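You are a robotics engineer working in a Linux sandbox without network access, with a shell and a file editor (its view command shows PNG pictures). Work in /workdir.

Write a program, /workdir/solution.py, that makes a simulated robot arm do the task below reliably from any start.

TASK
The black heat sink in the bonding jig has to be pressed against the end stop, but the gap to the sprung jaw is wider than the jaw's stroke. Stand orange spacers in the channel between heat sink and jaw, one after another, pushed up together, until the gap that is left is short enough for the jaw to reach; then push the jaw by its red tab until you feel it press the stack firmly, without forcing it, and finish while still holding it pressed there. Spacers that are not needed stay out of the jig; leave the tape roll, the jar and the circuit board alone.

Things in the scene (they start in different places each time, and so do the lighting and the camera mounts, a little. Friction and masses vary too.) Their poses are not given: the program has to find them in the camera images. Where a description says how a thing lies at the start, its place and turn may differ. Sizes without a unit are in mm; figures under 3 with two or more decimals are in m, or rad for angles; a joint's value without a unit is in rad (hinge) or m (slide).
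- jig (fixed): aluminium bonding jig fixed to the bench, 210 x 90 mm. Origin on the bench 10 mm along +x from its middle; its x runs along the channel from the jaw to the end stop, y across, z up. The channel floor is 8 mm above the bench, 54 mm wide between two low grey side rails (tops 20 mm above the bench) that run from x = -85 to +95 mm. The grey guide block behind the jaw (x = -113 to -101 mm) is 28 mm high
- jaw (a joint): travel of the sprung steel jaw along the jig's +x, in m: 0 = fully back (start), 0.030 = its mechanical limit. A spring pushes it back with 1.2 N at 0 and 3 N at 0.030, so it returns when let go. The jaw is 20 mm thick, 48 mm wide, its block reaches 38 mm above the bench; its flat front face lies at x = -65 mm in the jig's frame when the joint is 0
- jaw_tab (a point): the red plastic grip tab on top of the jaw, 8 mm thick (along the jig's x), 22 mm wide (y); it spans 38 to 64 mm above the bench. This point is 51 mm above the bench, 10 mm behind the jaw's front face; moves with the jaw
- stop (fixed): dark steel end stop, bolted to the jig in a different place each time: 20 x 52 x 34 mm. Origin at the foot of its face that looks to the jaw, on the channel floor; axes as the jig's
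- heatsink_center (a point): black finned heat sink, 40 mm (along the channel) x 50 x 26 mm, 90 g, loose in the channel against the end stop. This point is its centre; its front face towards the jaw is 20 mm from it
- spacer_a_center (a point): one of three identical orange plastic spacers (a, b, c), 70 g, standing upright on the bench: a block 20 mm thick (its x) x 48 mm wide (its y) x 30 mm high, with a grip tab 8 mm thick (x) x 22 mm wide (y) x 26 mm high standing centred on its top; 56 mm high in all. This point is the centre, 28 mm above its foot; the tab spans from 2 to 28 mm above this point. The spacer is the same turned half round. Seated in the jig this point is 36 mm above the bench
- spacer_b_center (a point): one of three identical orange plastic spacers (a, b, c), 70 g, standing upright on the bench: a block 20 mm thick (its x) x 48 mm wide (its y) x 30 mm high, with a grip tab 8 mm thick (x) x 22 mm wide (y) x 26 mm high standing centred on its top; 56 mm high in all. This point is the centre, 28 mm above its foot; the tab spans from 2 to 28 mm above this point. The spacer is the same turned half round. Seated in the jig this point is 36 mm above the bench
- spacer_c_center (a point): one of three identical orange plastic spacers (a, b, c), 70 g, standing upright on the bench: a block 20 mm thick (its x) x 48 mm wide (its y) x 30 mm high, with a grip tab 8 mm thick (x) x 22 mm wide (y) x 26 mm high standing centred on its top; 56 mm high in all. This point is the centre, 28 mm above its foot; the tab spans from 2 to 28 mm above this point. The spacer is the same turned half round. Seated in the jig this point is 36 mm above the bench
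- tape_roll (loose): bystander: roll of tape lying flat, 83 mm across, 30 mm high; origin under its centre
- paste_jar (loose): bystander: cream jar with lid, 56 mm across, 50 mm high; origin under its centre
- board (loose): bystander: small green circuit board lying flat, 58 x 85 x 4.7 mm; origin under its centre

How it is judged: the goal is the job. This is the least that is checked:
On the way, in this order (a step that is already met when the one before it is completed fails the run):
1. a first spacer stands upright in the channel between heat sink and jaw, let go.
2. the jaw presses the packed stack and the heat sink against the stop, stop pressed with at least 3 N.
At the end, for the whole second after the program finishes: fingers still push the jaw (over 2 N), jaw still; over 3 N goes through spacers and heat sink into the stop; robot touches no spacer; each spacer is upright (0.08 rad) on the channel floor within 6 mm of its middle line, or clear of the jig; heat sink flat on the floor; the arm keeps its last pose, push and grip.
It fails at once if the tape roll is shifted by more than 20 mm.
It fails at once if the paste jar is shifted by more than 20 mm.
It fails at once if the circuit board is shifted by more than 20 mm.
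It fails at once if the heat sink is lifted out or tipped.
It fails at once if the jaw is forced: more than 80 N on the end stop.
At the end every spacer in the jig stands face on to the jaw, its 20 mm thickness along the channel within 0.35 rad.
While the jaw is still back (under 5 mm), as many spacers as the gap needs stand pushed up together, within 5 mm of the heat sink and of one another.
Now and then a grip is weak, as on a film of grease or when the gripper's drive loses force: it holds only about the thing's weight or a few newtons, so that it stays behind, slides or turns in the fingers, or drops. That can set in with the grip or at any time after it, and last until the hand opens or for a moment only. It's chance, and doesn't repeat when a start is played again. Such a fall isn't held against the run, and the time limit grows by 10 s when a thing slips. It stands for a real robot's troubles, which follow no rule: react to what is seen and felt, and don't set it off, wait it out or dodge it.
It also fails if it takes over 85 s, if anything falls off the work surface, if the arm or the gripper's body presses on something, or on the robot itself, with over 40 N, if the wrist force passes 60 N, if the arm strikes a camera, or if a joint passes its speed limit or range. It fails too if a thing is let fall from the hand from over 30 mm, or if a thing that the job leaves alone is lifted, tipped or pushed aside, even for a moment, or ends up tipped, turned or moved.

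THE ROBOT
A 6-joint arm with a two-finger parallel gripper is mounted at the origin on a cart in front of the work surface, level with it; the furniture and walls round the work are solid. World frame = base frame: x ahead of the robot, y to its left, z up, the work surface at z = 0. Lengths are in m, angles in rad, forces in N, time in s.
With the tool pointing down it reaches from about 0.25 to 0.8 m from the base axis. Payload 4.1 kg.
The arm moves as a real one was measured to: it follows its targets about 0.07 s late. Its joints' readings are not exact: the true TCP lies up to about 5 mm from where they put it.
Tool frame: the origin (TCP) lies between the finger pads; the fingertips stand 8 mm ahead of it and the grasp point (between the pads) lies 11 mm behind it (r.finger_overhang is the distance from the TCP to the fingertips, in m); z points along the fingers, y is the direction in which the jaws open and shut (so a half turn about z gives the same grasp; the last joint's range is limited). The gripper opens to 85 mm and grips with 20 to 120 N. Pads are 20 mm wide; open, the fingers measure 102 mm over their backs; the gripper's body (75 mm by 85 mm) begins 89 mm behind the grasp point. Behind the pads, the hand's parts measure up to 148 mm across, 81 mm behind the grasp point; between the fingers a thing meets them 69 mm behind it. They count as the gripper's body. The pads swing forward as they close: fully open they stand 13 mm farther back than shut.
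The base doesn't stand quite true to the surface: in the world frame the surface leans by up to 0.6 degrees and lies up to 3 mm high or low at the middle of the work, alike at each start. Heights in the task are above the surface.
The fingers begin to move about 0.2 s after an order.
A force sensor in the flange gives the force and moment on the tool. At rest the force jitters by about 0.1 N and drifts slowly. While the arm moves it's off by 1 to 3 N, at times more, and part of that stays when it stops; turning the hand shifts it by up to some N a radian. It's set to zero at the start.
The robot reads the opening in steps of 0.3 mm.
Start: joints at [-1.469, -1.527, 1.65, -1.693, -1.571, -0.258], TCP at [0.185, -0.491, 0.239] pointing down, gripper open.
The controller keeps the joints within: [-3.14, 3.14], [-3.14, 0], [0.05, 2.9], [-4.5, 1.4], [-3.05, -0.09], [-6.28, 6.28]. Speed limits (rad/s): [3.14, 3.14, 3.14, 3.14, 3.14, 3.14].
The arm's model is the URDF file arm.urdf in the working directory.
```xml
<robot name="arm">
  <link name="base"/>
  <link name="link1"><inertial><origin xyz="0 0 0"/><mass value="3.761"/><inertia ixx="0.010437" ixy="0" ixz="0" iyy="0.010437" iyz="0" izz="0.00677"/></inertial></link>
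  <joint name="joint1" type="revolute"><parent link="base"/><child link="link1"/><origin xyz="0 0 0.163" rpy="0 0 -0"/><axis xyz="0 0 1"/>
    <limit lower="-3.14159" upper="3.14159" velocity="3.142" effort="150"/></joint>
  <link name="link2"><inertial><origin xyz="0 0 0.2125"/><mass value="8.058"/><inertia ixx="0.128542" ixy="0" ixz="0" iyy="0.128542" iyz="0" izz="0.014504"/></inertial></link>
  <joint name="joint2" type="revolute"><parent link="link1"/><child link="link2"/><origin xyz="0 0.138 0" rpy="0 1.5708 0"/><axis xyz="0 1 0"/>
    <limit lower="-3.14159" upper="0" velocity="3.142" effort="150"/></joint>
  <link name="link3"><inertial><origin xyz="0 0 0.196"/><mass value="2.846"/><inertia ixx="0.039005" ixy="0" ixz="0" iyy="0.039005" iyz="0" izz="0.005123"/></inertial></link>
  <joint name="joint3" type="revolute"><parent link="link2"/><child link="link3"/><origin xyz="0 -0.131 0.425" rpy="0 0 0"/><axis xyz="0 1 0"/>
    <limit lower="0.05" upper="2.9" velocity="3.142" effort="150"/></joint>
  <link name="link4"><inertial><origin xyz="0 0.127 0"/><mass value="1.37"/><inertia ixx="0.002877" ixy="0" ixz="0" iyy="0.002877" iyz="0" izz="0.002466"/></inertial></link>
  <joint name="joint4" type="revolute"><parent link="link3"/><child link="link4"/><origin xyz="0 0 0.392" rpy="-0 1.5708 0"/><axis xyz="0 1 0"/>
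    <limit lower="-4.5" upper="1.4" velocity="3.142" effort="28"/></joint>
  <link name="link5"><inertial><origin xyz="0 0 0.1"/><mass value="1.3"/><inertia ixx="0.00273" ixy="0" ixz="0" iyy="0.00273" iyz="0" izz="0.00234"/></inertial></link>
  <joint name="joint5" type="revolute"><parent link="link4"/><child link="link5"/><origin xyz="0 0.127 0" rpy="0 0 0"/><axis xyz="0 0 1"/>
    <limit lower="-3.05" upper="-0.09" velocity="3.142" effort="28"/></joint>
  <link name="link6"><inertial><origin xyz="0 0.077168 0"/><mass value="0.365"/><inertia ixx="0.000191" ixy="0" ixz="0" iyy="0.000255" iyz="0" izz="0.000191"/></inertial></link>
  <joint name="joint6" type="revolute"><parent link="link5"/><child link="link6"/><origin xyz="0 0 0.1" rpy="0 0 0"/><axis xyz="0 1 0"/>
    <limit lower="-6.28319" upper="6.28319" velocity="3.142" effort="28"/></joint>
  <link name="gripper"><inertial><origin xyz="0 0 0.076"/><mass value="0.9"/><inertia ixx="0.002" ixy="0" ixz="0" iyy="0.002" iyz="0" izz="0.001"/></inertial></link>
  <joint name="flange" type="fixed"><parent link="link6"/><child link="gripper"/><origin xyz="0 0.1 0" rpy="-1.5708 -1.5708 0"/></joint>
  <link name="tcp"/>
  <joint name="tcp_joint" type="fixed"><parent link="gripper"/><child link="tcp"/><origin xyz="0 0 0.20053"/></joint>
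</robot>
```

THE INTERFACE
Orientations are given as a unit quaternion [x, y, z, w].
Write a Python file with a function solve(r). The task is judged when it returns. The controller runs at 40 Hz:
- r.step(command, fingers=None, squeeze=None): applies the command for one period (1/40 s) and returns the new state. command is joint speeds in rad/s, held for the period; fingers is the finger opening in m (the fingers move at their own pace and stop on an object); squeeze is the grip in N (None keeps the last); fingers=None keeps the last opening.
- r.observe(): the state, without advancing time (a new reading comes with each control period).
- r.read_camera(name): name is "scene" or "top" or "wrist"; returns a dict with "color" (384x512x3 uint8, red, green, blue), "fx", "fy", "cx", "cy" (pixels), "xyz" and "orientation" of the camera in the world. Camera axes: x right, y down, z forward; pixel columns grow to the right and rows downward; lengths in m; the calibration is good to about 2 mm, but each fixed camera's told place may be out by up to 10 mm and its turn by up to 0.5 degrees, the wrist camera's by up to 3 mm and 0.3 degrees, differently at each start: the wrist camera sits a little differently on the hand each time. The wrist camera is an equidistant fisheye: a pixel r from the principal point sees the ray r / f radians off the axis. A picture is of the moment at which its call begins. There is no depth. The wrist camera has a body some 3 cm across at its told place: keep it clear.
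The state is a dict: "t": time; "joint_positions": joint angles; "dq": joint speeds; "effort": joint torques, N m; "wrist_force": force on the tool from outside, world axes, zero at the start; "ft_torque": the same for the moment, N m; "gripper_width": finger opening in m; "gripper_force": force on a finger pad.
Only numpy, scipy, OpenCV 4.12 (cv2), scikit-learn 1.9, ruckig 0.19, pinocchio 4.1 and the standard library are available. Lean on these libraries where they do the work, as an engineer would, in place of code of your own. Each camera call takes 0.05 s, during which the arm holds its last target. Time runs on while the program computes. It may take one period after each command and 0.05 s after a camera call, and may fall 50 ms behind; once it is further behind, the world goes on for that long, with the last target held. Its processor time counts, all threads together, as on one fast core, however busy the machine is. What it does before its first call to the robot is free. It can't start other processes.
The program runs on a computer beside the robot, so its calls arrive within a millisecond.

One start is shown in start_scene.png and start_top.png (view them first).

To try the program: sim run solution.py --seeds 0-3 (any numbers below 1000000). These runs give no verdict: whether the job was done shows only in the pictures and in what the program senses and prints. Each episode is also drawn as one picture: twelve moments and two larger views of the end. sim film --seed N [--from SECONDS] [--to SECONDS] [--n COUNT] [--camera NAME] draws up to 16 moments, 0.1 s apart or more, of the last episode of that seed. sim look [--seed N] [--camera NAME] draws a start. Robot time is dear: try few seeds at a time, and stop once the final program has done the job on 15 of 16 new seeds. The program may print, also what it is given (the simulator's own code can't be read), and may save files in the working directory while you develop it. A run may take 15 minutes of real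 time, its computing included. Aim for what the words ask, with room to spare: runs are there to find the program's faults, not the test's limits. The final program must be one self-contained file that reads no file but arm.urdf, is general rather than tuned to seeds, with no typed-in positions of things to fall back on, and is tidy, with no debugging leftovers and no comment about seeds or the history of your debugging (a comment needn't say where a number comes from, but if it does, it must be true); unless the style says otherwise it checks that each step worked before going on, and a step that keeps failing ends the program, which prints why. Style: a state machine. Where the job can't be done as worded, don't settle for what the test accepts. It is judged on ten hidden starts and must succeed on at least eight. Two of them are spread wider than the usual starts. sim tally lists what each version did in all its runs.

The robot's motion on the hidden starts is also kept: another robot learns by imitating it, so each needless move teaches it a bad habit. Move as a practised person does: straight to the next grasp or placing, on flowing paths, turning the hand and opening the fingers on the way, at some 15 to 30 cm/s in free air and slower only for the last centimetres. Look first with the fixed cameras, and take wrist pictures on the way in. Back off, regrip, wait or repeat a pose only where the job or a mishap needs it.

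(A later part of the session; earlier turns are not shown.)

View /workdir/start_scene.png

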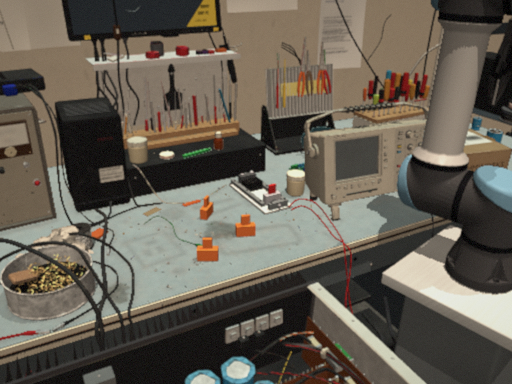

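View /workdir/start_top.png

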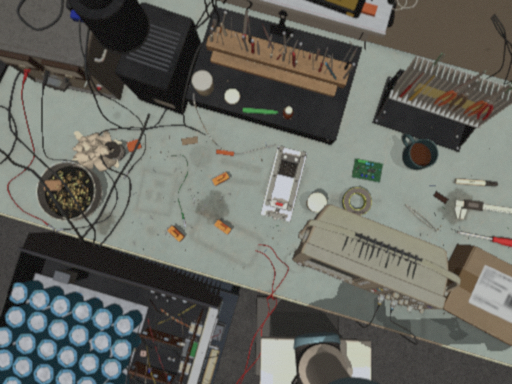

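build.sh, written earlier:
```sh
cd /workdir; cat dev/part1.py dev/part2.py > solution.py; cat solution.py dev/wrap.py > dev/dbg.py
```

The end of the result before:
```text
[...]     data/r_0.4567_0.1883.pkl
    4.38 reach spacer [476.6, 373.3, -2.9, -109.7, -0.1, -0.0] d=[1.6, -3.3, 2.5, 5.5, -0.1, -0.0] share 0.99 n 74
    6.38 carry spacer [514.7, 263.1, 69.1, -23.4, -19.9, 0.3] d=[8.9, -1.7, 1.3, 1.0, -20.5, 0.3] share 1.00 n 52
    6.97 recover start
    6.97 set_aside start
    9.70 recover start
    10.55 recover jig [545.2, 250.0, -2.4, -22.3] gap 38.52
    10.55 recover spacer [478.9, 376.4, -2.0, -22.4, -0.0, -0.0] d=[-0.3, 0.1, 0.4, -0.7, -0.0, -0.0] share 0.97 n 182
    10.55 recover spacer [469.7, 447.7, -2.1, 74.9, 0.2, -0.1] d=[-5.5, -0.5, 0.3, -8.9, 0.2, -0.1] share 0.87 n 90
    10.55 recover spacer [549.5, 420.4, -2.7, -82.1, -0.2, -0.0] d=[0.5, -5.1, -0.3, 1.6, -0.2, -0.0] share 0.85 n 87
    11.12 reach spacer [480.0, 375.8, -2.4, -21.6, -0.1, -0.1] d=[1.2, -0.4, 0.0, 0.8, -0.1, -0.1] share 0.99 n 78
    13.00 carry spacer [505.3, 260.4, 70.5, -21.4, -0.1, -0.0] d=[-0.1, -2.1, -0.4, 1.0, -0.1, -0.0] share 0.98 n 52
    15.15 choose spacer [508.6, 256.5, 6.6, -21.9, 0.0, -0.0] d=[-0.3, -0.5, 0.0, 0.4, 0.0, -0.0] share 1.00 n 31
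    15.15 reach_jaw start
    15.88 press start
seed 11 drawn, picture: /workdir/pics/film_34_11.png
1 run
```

```bash
cd /workdir; python - <<'E'
import sys;sys.path.insert(0,'dev');from ed import F
f=F('dev/part2.py')
f.between("    def carry","    def seat",'''    def carry(self):
        """Bring the spacer over its slot, and measure it and the jig in one picture."""
        arm = self.arm
        if not self.in_channel(self.spacers[self.index]):
            above = self.slot_tool(CARRY_HEIGHT)
            self.fly(above)
            arm.move(self.slot_tool(FLOOR + HOVER), LOWERING_SPEED)
            arm.run(lambda: arm.target[2] < above.translation[2] - 3 * MM)
        view = arm.look()
        self.spacers[self.index] = held = arm.tool * self.grasp.grip
        fit = self.refit([view], held, HELD)
        if fit.share < GOOD_FIT:
            fit = self.refit([view], fit.pose, HELD * [2, 1, 6, 1, 6, 1])
        if fit.share < GOOD_FIT or tilt_of(fit.pose) > 0.3:
            arm.brake()
            raise Mishap("the spacer has turned in the fingers")
        if not (self.update_jig(view) or self.update_jig(view, 30 * MM)) or not self.stops:
            arm.brake()
            raise Mishap("the jig does not show in the wrist picture")
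        held = fit.pose
        if tilt_of(held) < 0.05:
            held = frame(to_world(held, SPACER_MIDDLE), yaw_of(held)) * frame(-SPACER_MIDDLE)
        self.grasp = self.grasp._replace(grip=arm.tool.actInv(held))
        return self.lower

    def lower(self):
        """Lower the spacer into the channel, a little short of the stack and of the floor."""
        arm, tool = self.arm, self.slot_tool(FLOOR + HOVER)
        if arm.move(tool, NEAR_SPEED, LEVEL).length > 12 * MM:
            arm.brake()
            arm.move(tool, NEAR_SPEED, LEVEL)
            arm.finish(0.1)
        arm.move(tool, LOWERING_SPEED)
        try:
            arm.finish(0.1)
        except Bump:
            if (arm.tool * self.grasp.grip).translation[2] > self.bench + FLOOR + 8 * MM:
                raise
            arm.shift(2 * MM * HEIGHT, NEAR_SPEED)      # the floor came early
            arm.wait_for(lambda: not arm.strokes, 0.5)
        return self.seat

''')
f.rep('''    def slot_tool(self, standoff, height):
        """The tool pose that holds the spacer this far from the stack and above the bench."""
        x = self.stack(skip=self.index)[1] - SPACER_THICKNESS / 2 - standoff''','''    def slot_tool(self, height):
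        """The tool pose that holds the spacer just short of the stack, its foot this high."""
        x = self.stack(skip=self.index)[1] - SPACER_THICKNESS / 2 - STANDOFF''')
f.rep("NEAR_SPEED = 0.11\n","NEAR_SPEED = 0.12\nLOWERING_SPEED = 0.09\n")
f=F('dev/wrap.py');f.rep("carry seat","carry lower seat");f.rep("_VERB=True","_VERB=False")
f.rep("R.cur=n\n","\n".join(["o=R.cur;R.cur=n if n!='choose' else o",""]))
E
sh dev/build.sh; mv data/r_* data/old; sim run dev/dbg.py --seeds 20-23 
cat > dev/plot.py <<'E'
import sys,pickle,glob;sys.path.insert(0,'dev')
import numpy as np,cv2
from probe import fk
ims=[]
for f in sys.argv[1:]:
    pics,log,ev=pickle.load(open(f,'rb'));t=np.array([l[1]['t'] for l in log]);P=np.array([fk(l[1]['joint_positions']).translation for l in log])
    v=np.linalg.norm(np.diff(P,axis=0),axis=1)/np.diff(t);F=np.array([l[1]['wrist_force'] for l in log])
    b=[np.linalg.norm(F[i-1:i+1].mean(0)-np.median(F[max(0,i-11):i+1],0)) for i in range(2,len(F)) if log[i][0] not in('seat','close','press','end','release')];print(f,'bump stat',round(max(b),1),'t',t[-1]-.5)
    im=np.full((400,1900,3),255,'u1');X=lambda t:(t*80).astype(int)
    for y in range(0,400,100):cv2.line(im,(0,399-y),(1900,399-y),(200,200,200))
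    cv2.polylines(im,[np.c_[X(t[1:]),399-v*1000].astype('i4')],0,(0,0,200));cv2.polylines(im,[np.c_[X(t),399-P[:,2]*1000].astype('i4')],0,(200,0,0))
    for i in range(1,len(log)):
        if log[i][0]!=log[i-1][0]:cv2.putText(im,log[i][0],(int(t[i]*80),15+i%4*14),0,.45,(0,0,0));cv2.line(im,(int(t[i]*80),0),(int(t[i]*80),400),(220,220,220))
    ims.append(im)
cv2.imwrite('pics/a.png',np.vstack(ims[:4]))
E
python dev/plot.py data/r_*
```

View /workdir/pics/a.png

```text
seed 20: ran (18.07 s, 0.05 s of it while the program computed)
  peaks (forces smoothed over 0.04 s; joint_speed as a share of its limit): {'wrist_N': 18.2, 'joint_speed': 0.43}
  printed:
    Pressing 2 spacers in a gap of 67.1 mm with 16 N. 1.0
    data/r_0.4882_0.1966.pkl
seed 21: ran (24.12 s)
  peaks (forces smoothed over 0.04 s; joint_speed as a share of its limit): {'wrist_N': 22.44, 'joint_speed': 0.42}
  printed:
    13.9 s, release: the hand bumped into something
    19.0 s, release: the hand bumped into something
    Pressing 2 spacers in a gap of 64.6 mm with 16 N. -0.6
    data/r_0.4805_0.1798.pkl
    3.17 enter jig [495.3, 132.1, 1.0, -19.0] gap 64.12
    4.12 reach spacer [456.7, 286.7, 1.1, -64.1, -0.0, -0.0] d=[-1.7, -3.5, 0.2, -1.3, -0.0, -0.0] share 0.99 n 72
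    6.08 carry spacer [480.1, 137.3, 72.8, -20.4, 0.2, -0.0] d=[-0.3, -1.3, -1.5, -0.0, 0.3, -0.0] share 0.98 n 52
    6.08 carry jig [494.9, 130.7, 1.2, -19.2] gap 64.61
    8.35 release jig [494.8, 130.8, 0.8, -19.2] gap 64.84
    8.35 release spacer [485.2, 132.8, 8.9, -19.3, 0.0, 0.0] d=[0.1, 0.1, 0.0, -0.1, 0.0, 0.0] share 0.97 n 30
    9.47 reach spacer [513.5, 384.9, 0.9, -48.6, 0.0, -0.1] d=[-3.2, -3.7, -0.0, 3.8, 0.0, -0.1] share 0.99 n 76
    11.82 carry spacer [461.6, 139.0, 72.3, -19.6, 0.3, -0.0] d=[-0.4, -1.6, -1.9, 0.2, 0.4, -0.0] share 0.98 n 52
    11.82 carry jig [494.8, 130.9, 0.9, -19.0] gap 64.62
    13.90 recover start
    14.70 recover jig [495.1, 131.3, 0.8, -19.0] gap 64.64
    14.70 recover spacer [466.9, 138.0, 14.5, -20.5, -0.3, -0.0] d=[0.7, 0.5, 5.7, -1.5, -0.3, -0.0] share 0.83 n 65
    14.70 recover spacer [455.7, 420.3, 1.1, -35.1, -0.1, -0.0] d=[-4.7, -6.1, 0.4, -3.7, -0.1, -0.0] share 0.95 n 94
    14.70 recover spacer [486.6, 133.6, 9.3, -13.4, -0.0, 0.0] d=[1.0, 0.5, 0.5, 5.7, -0.0, 0.0] share 0.96 n 25
    15.28 reach spacer [468.0, 136.9, 14.8, -21.1, -0.3, -0.1] d=[1.3, -0.8, 0.4, -0.6, -0.0, -0.1] share 0.83 n 52
    15.28 reach spacer [468.0, 136.9, 14.8, -21.2, -0.3, -0.1] d=[1.3, -0.8, 0.4, -0.7, -0.0, -0.1] share 0.83 n 52
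    16.32 carry spacer [465.1, 135.5, 51.9, -18.0, 3.2, -0.2] d=[-1.9, -1.9, -2.0, 2.9, 3.5, -0.1] share 0.96 n 51
    16.32 carry jig [494.7, 131.0, 1.2, -19.2] gap 64.63
    19.02 recover start
    19.82 recover jig [494.9, 131.3, 1.0, -18.9] gap 64.66
    19.82 recover spacer [466.1, 137.8, 13.7, -21.8, -0.1, -0.0] d=[-3.3, 1.0, 4.7, -2.9, -0.1, -0.0] share 0.94 n 63
    19.82 recover spacer [455.7, 419.8, 1.4, -34.9, -0.1, 0.0] d=[0.2, -0.5, 0.5, 0.2, -0.1, 0.0] share 0.96 n 94
    19.82 recover spacer [486.7, 133.3, 9.6, -12.0, -0.0, -0.1] d=[0.3, -0.2, 0.7, 1.3, -0.0, -0.1] share 1.00 n 33
    19.82 reach_jaw start
    20.70 press start
seed 22: ran (25.12 s)
  peaks (forces smoothed over 0.04 s; joint_speed as a share of its limit): {'wrist_N': 20.04, 'joint_speed': 0.64}
  printed:
    Pressing 3 spacers in a gap of 69.6 mm with 16 N. 1.6
    data/r_0.4814_0.1809.pkl
seed 23: ran (24.02 s)
  peaks (forces smoothed over 0.04 s; joint_speed as a share of its limit): {'wrist_N': 21.13, 'joint_speed': 0.61}
  printed:
    No floor was felt under the spacer.
    Pressing 3 spacers in a gap of 75.1 mm with 16 N. 1.9
    data/r_0.4644_0.1882.pkl
seed 20 drawn, picture: /workdir/pics/film_38_20.png
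seed 21 drawn, picture: /workdir/pics/film_38_21.png
seed 22 drawn, picture: /workdir/pics/film_38_22.png
seed 23 drawn, picture: /workdir/pics/film_38_23.png
4 run
data/r_0.4644_0.1882.pkl bump stat 5.9 t 22.125
data/r_0.4805_0.1798.pkl bump stat 18.4 t 22.225
data/r_0.4814_0.1809.pkl bump stat 5.0 t 23.225
data/r_0.4882_0.1966.pkl bump stat 5.0 t 16.175
```

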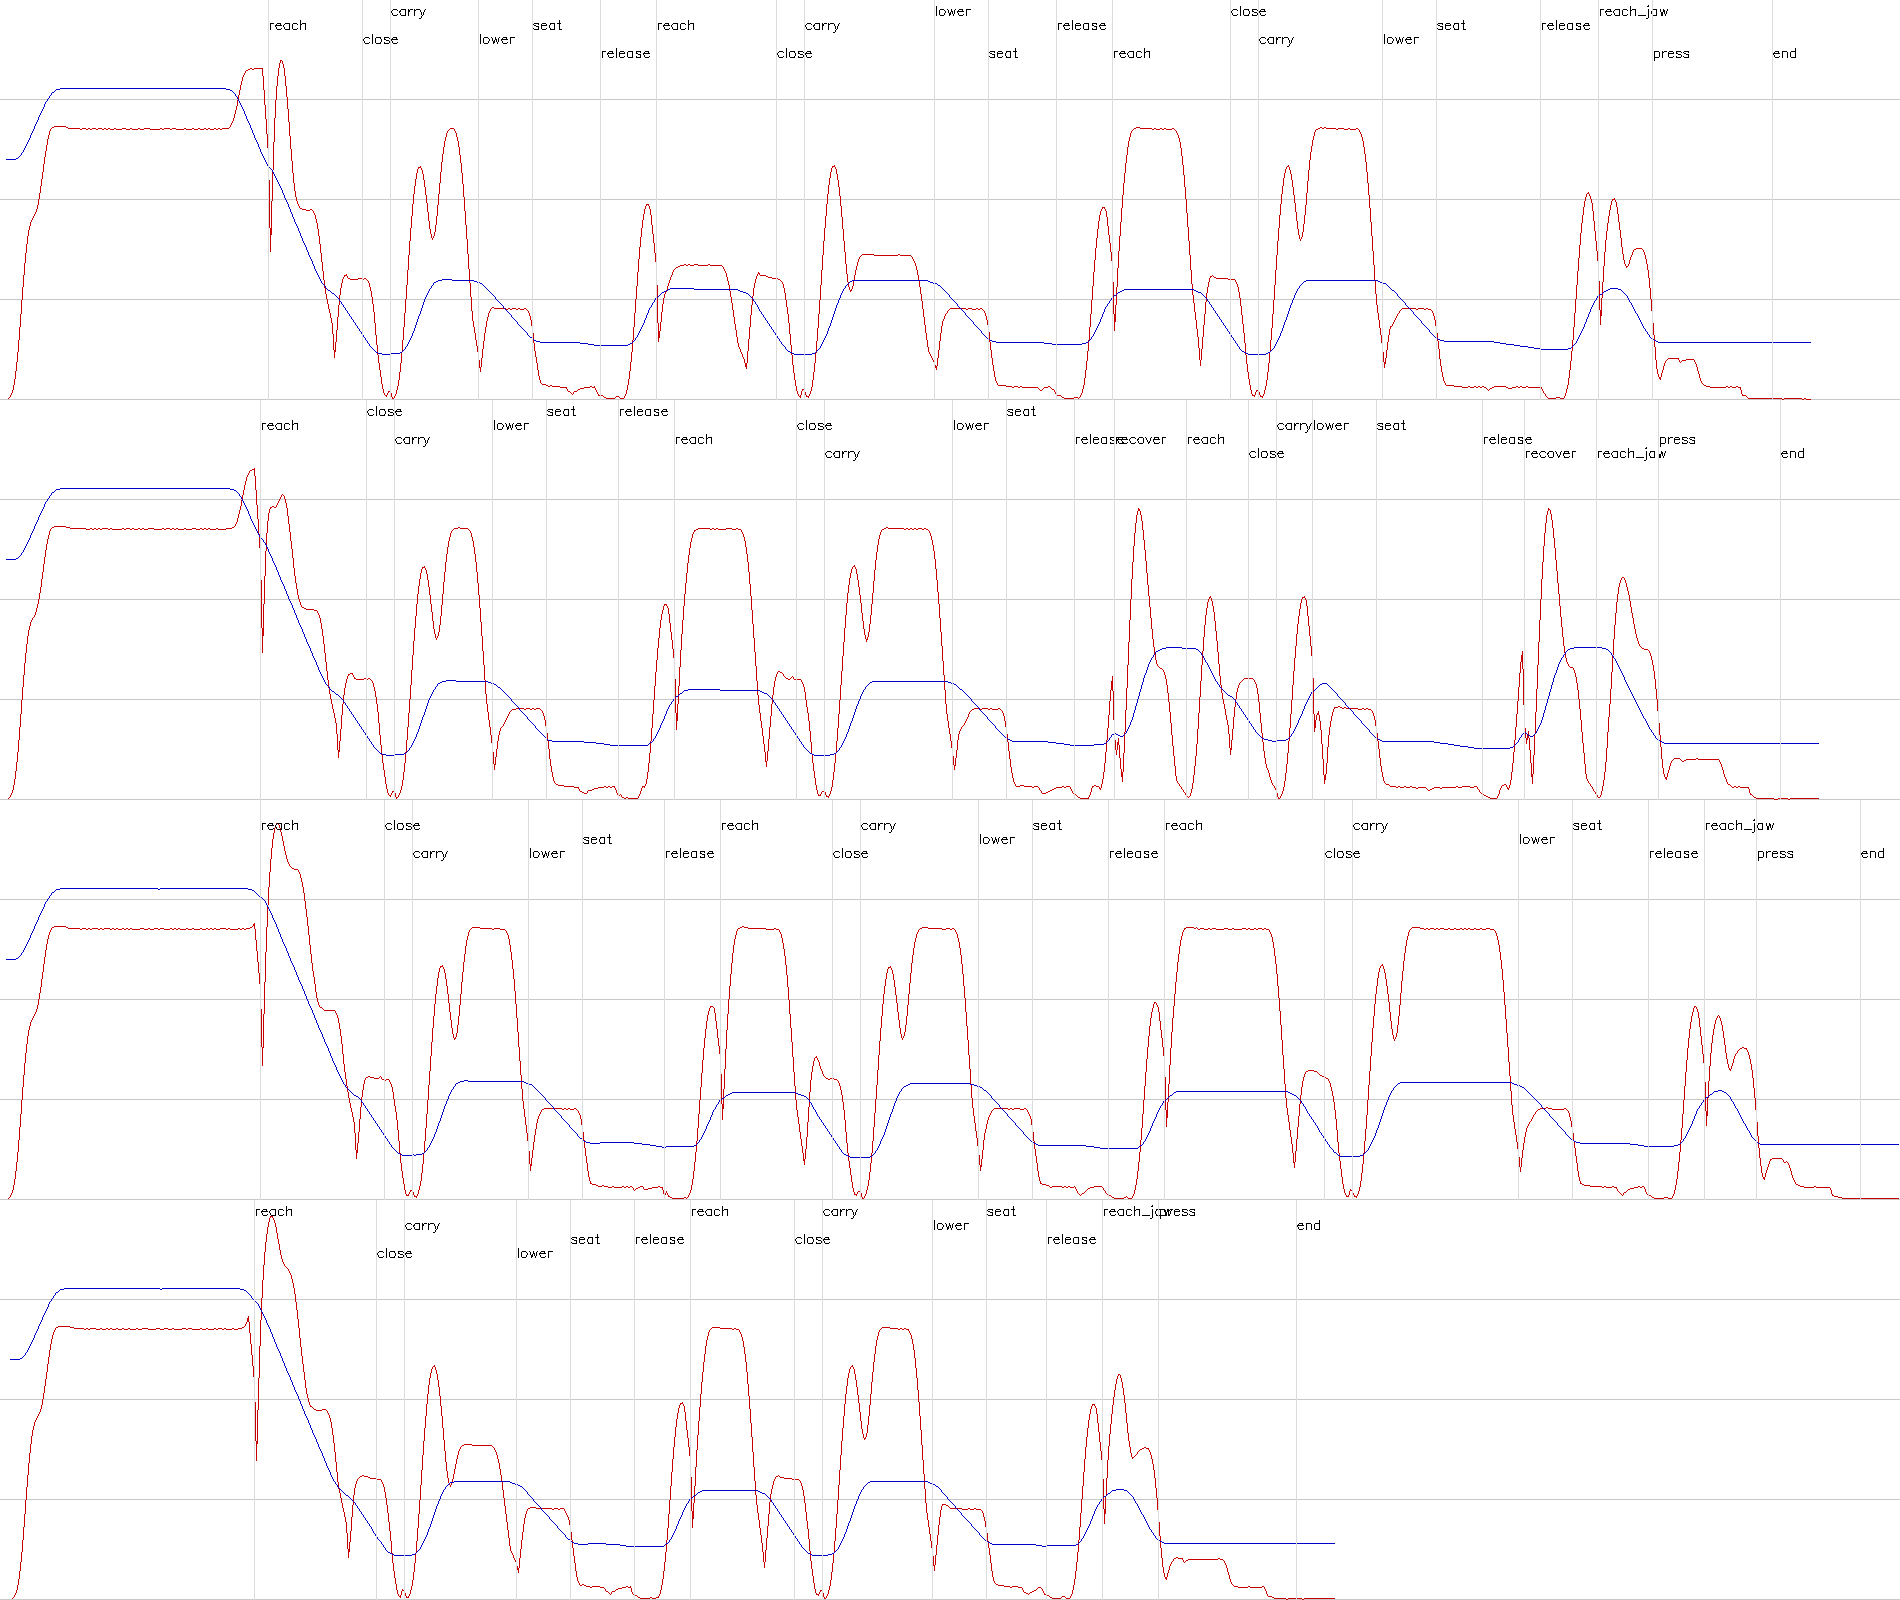

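```bash
cd /workdir; python dev/show.py data/r_0.4805_0.1798.pkl 13.3 14.3 18.6 19.2 20.2 21 | awk 'NR%2==0'; python - <<'E'
import pickle,numpy as np
pics,log,ev=pickle.load(open('/workdir/data/r_0.4805_0.1798.pkl','rb'))
for l in log:
    if 13.7<l[1]['t']<14.0: print(round(l[1]['t'],3),l[1]['wrist_force'].round(1),l[1]['ft_torque'].round(2))
E
sim film --seed 21 --from 12.6 --to 14.2 --n 4 --camera top;python dev/show.py data/r_0.4644_0.1882.pkl 17.9 19.4 | awk 'NR%3==0'
```

View /workdir/pics/film_38_21.png

```text
13.325 seat      [466.3 138.2  53.7] [466.3 138.5  54.4] [-0.1  5.2  0.5] 19.7 32.0
13.375 seat      [466.3 138.2  53.1] [466.3 138.6  53.8] [-1.5  5.1  5.7] 19.7 32.6
13.425 release   [466.3 138.6  53.8] [466.4 138.6  53.8] [-3.4  3.5  7.4] 19.7 32.7
13.475 release   [466.3 138.6  53.8] [466.4 138.7  53.9] [-1.1  2.7  1. ] 19.7 32.1
13.525 release   [466.3 138.6  53.8] [466.3 138.7  53.9] [-0.6  2.8  0.9] 19.7 32.1
13.575 release   [466.3 138.6  53.8] [466.3 138.7  53.9] [-0.7  2.8  1.2] 19.7 32.1
13.625 release   [466.3 138.6  53.8] [466.3 138.8  53.9] [0.5 9.9 0.8] 22.0 1.6
13.675 release   [466.3 138.6  53.9] [466.5 139.4  54. ] [ 2.2 18.7  3.5] 29.3 0.0
13.725 release   [466.3 138.6  54.5] [466.6 140.   54.2] [ 4.9 25.2  3. ] 36.5 0.0
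13.775 release   [466.3 138.6  57.1] [466.5 140.1  54.8] [ 5.2 20.  -1.3] 37.8 0.0
13.825 release   [466.3 138.6  62.5] [466.3 140.   56.9] [ 5.5 17.1 -4.4] 37.8 0.0
13.875 release   [466.3 138.6  70.5] [466.  139.3  61.4] [-0.6  0.3 -1.9] 37.8 0.0
13.925 recover   [466.  139.3  61.4] [466.9 139.   65.7] [1.1 0.7 7.5] 37.8 0.0
13.975 recover   [466.  139.3  62.8] [466.5 139.3  63.3] [ 0.4  0.8 -0.8] 37.8 0.0
14.025 recover   [466.  139.3  67.8] [465.7 139.3  62.9] [ 0.   0.6 -2.2] 37.8 0.0
14.075 recover   [466.  139.3  77.5] [465.5 139.3  66.8] [-1.   0.5 -3.2] 37.8 0.0
14.125 recover   [466.  139.3  90.8] [465.4 139.3  75.2] [-0.8  0.2 -1.8] 39.5 0.0
14.175 recover   [466.  139.3 105.5] [465.6 139.3  87.4] [ 0.7  0.8 -0.4] 40.1 0.0
14.225 recover   [466.  139.3 119.2] [465.9 139.3 101.7] [-1.2  1.2  0.8] 40.1 0.0
14.275 recover   [465.8 139.3 130.7] [466.2 139.3 115.7] [-0.8  1.   2.1] 40.1 0.0
18.600 release   [470.3 137.7  50.3] [470.4 137.7  50.5] [-1.6  0.5  3. ] 20.1 29.3
18.650 release   [470.3 137.7  50.3] [470.4 137.7  50.5] [-1.6  0.2  3.6] 20.1 29.3
18.700 release   [470.3 137.7  50.3] [470.4 137.7  50.5] [-1.8  0.2  3.7] 20.1 29.3
18.750 release   [470.3 137.7  50.3] [470.3 138.   50.4] [ 2.1 10.9  0.1] 26.0 0.0
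18.800 release   [470.3 137.7  50.5] [470.5 138.6  50.5] [ 3.7 19.7  3.2] 33.2 0.0
18.850 release   [470.3 137.7  52. ] [470.5 139.   50.8] [ 3.7 18.5  0.4] 37.8 0.0
18.900 release   [470.3 137.7  55.9] [470.3 139.   52. ] [ 3.7 16.9 -1.5] 37.8 0.0
18.950 release   [470.3 137.7  62.8] [470.1 138.9  55.2] [ 3.  13.6 -2.7] 37.8 0.0
19.000 release   [470.3 137.7  71.9] [469.9 138.4  61.2] [ 0.9 -0.3 -1.2] 37.8 0.0
19.050 recover   [469.9 138.4  61.2] [471.  138.2  66.4] [1.7 1.  9.1] 37.8 0.0
19.100 recover   [469.9 138.4  62.6] [470.6 138.4  63.4] [-0.3  0.4 -1.9] 37.8 0.0
19.150 recover   [469.9 138.4  67.6] [469.7 138.4  62.8] [-0.9  0.7 -2.4] 37.8 0.0
19.200 recover   [469.9 138.4  77.3] [469.4 138.4  66.6] [ 0.1  0.9 -2. ] 37.8 0.0
20.225 reach_jaw [415.3 148.2 123.1] [424.4 145.8 133.2] [-0.3 -0.3  0.4] 26.6 0.0
20.275 reach_jaw [408.6 149.7 114.8] [417.1 147.6 125. ] [-1.  -1.3  1.4] 19.1 0.0
20.325 reach_jaw [403.6 150.9 106.4] [410.4 149.4 116.7] [0.1 1.6 0.2] 11.5 0.0
20.375 reach_jaw [401.  151.5  98.3] [405.  150.8 108.3] [-1.7  2.2  0.1] 3.9 0.0
20.425 reach_jaw [400.1 151.7  90.5] [401.8 151.7 100.1] [-0.8  1.1 -1.3] 0.0 0.0
20.475 reach_jaw [400.1 151.7  83. ] [400.4 152.1  92.3] [-0.7  0.6 -0.1] 0.0 0.0
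20.525 reach_jaw [400.1 151.7  75.5] [400.  152.1  84.7] [-0.4  0.  -0.1] 0.0 0.0
20.575 reach_jaw [400.1 151.7  68.1] [400.  151.9  77.2] [ 0.4 -0.7 -0.9] 0.0 0.0
20.625 reach_jaw [400.1 151.7  61.8] [400.  151.8  69.9] [-0.5 -0.7 -0.3] 0.0 0.0
20.675 reach_jaw [400.1 151.7  57.6] [399.9 151.7  63.4] [-0.9 -0.2 -1.8] 0.0 0.0
20.725 press     [400.1 151.7  55.9] [399.8 151.6  58.7] [-0.8 -0.3 -1.3] 0.0 0.0
20.775 press     [400.7 151.6  55.7] [399.9 151.6  56.4] [-0.9 -0.  -0.8] 0.0 0.0
20.825 press     [402.5 151.2  55.7] [400.5 151.5  55.6] [-0.7  0.7 -0.1] 0.0 0.0
20.875 press     [404.4 150.8  55.7] [402.  151.3  55.6] [-1.1 -0.5 -0.2] 0.0 0.0
20.925 press     [406.4 150.5  55.7] [403.9 150.9  55.6] [-0.2 -0.4 -0.2] 0.0 0.0
20.975 press     [408.4 150.1  55.7] [405.9 150.6  55.7] [-0.3  0.2 -0.3] 0.0 0.0
13.725 [ 4.9 25.2  3. ] [ 4.17 -0.94 -0.08]
13.75 [ 4.5 22.   0.5] [ 3.68 -0.85 -0.04]
13.775 [ 5.2 20.  -1.3] [ 3.58 -1.01  0.02]
13.8 [ 4.9 19.9 -0.3] [ 3.34 -0.89  0.04]
13.825 [ 5.5 17.1 -4.4] [ 3.14 -1.15  0.17]
13.85 [ 1.   8.5 -1.3] [ 1.37 -0.31  0.02]
13.875 [-0.6  0.3 -1.9] [-0.09 -0.01  0.01]
13.9 [-1.8 -0.3  1.7] [-0.14  0.22 -0.  ]
13.925 [1.1 0.7 7.5] [ 0.02 -0.24 -0.  ]
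13.95 [0.4 1.2 0.3] [ 0.02 -0.11  0.01]
13.975 [ 0.4  0.8 -0.8] [ 0.02  0.01 -0.01]
picture: /workdir/pics/part_1_21.png
17.950 seat      [469.3 172.9  58.2] [468.9 172.9  60.9] [-3.7  3.1 -1.1] 21.1 11.3
18.025 seat      [470.2 172.9  57.8] [469.3 172.9  58.1] [-4.   3.4 -1.1] 21.1 11.3
18.100 seat      [471.1 172.9  57.8] [470.2 172.9  57.7] [-4.3  3.5 -0.2] 21.1 11.3
18.175 seat      [472.  172.9  57.8] [471.2 172.9  57.8] [-3.7  3.4 -0.6] 21.1 11.3
18.250 seat      [472.9 172.9  57.8] [472.1 172.9  57.8] [-4.1  3.2 -1. ] 21.1 11.3
18.325 seat      [473.8 172.9  57.8] [473.  172.9  57.8] [-4.4  3.2 -1. ] 21.1 11.2
18.400 seat      [474.7 172.9  57.8] [473.9 172.9  57.8] [-4.4  3.5 -0.5] 21.1 11.2
18.475 seat      [475.6 172.9  57.8] [474.8 172.9  57.8] [-4.8  3.3 -0.5] 21.1 11.2
18.550 seat      [476.2 172.9  57.5] [475.7 172.9  57.8] [-4.3  3.7 -0.6] 21.1 11.2
18.625 seat      [476.2 172.9  56.6] [476.2 172.9  57.3] [-4.   3.1 -0.5] 21.1 11.2
18.700 seat      [476.2 172.9  55.7] [476.1 172.9  56.4] [-4.3  3.6 -0.3] 21.1 11.2
18.775 seat      [476.2 172.9  54.8] [476.1 172.9  55.5] [-4.1  2.9 -0.1] 21.1 11.2
18.850 seat      [476.2 172.9  53.9] [476.2 172.9  54.7] [-4.   3.3  1.3] 21.1 11.4
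18.925 seat      [476.2 172.9  53. ] [476.2 172.9  53.9] [-4.1  3.3  1.3] 21.1 11.7
19.000 seat      [476.2 172.9  52.1] [476.2 172.9  53. ] [-4.3  3.7  1. ] 21.1 11.9
19.075 seat      [476.2 172.9  51.2] [476.2 172.9  52.1] [-4.   3.2  1.2] 21.1 12.1
19.150 seat      [476.2 172.9  50.3] [476.3 172.9  51.2] [-3.4  2.7  1.7] 21.1 12.3
19.225 seat      [476.2 172.9  49.4] [476.3 172.9  50.3] [-3.3  2.9  1.7] 21.1 12.6
19.300 release   [476.2 172.9  49.4] [476.2 172.9  49.6] [-3.4  3.3  1.8] 21.1 12.7
19.375 release   [476.2 172.9  49.4] [476.3 172.9  49.5] [-3.7  3.4  1.6] 21.1 12.8
```

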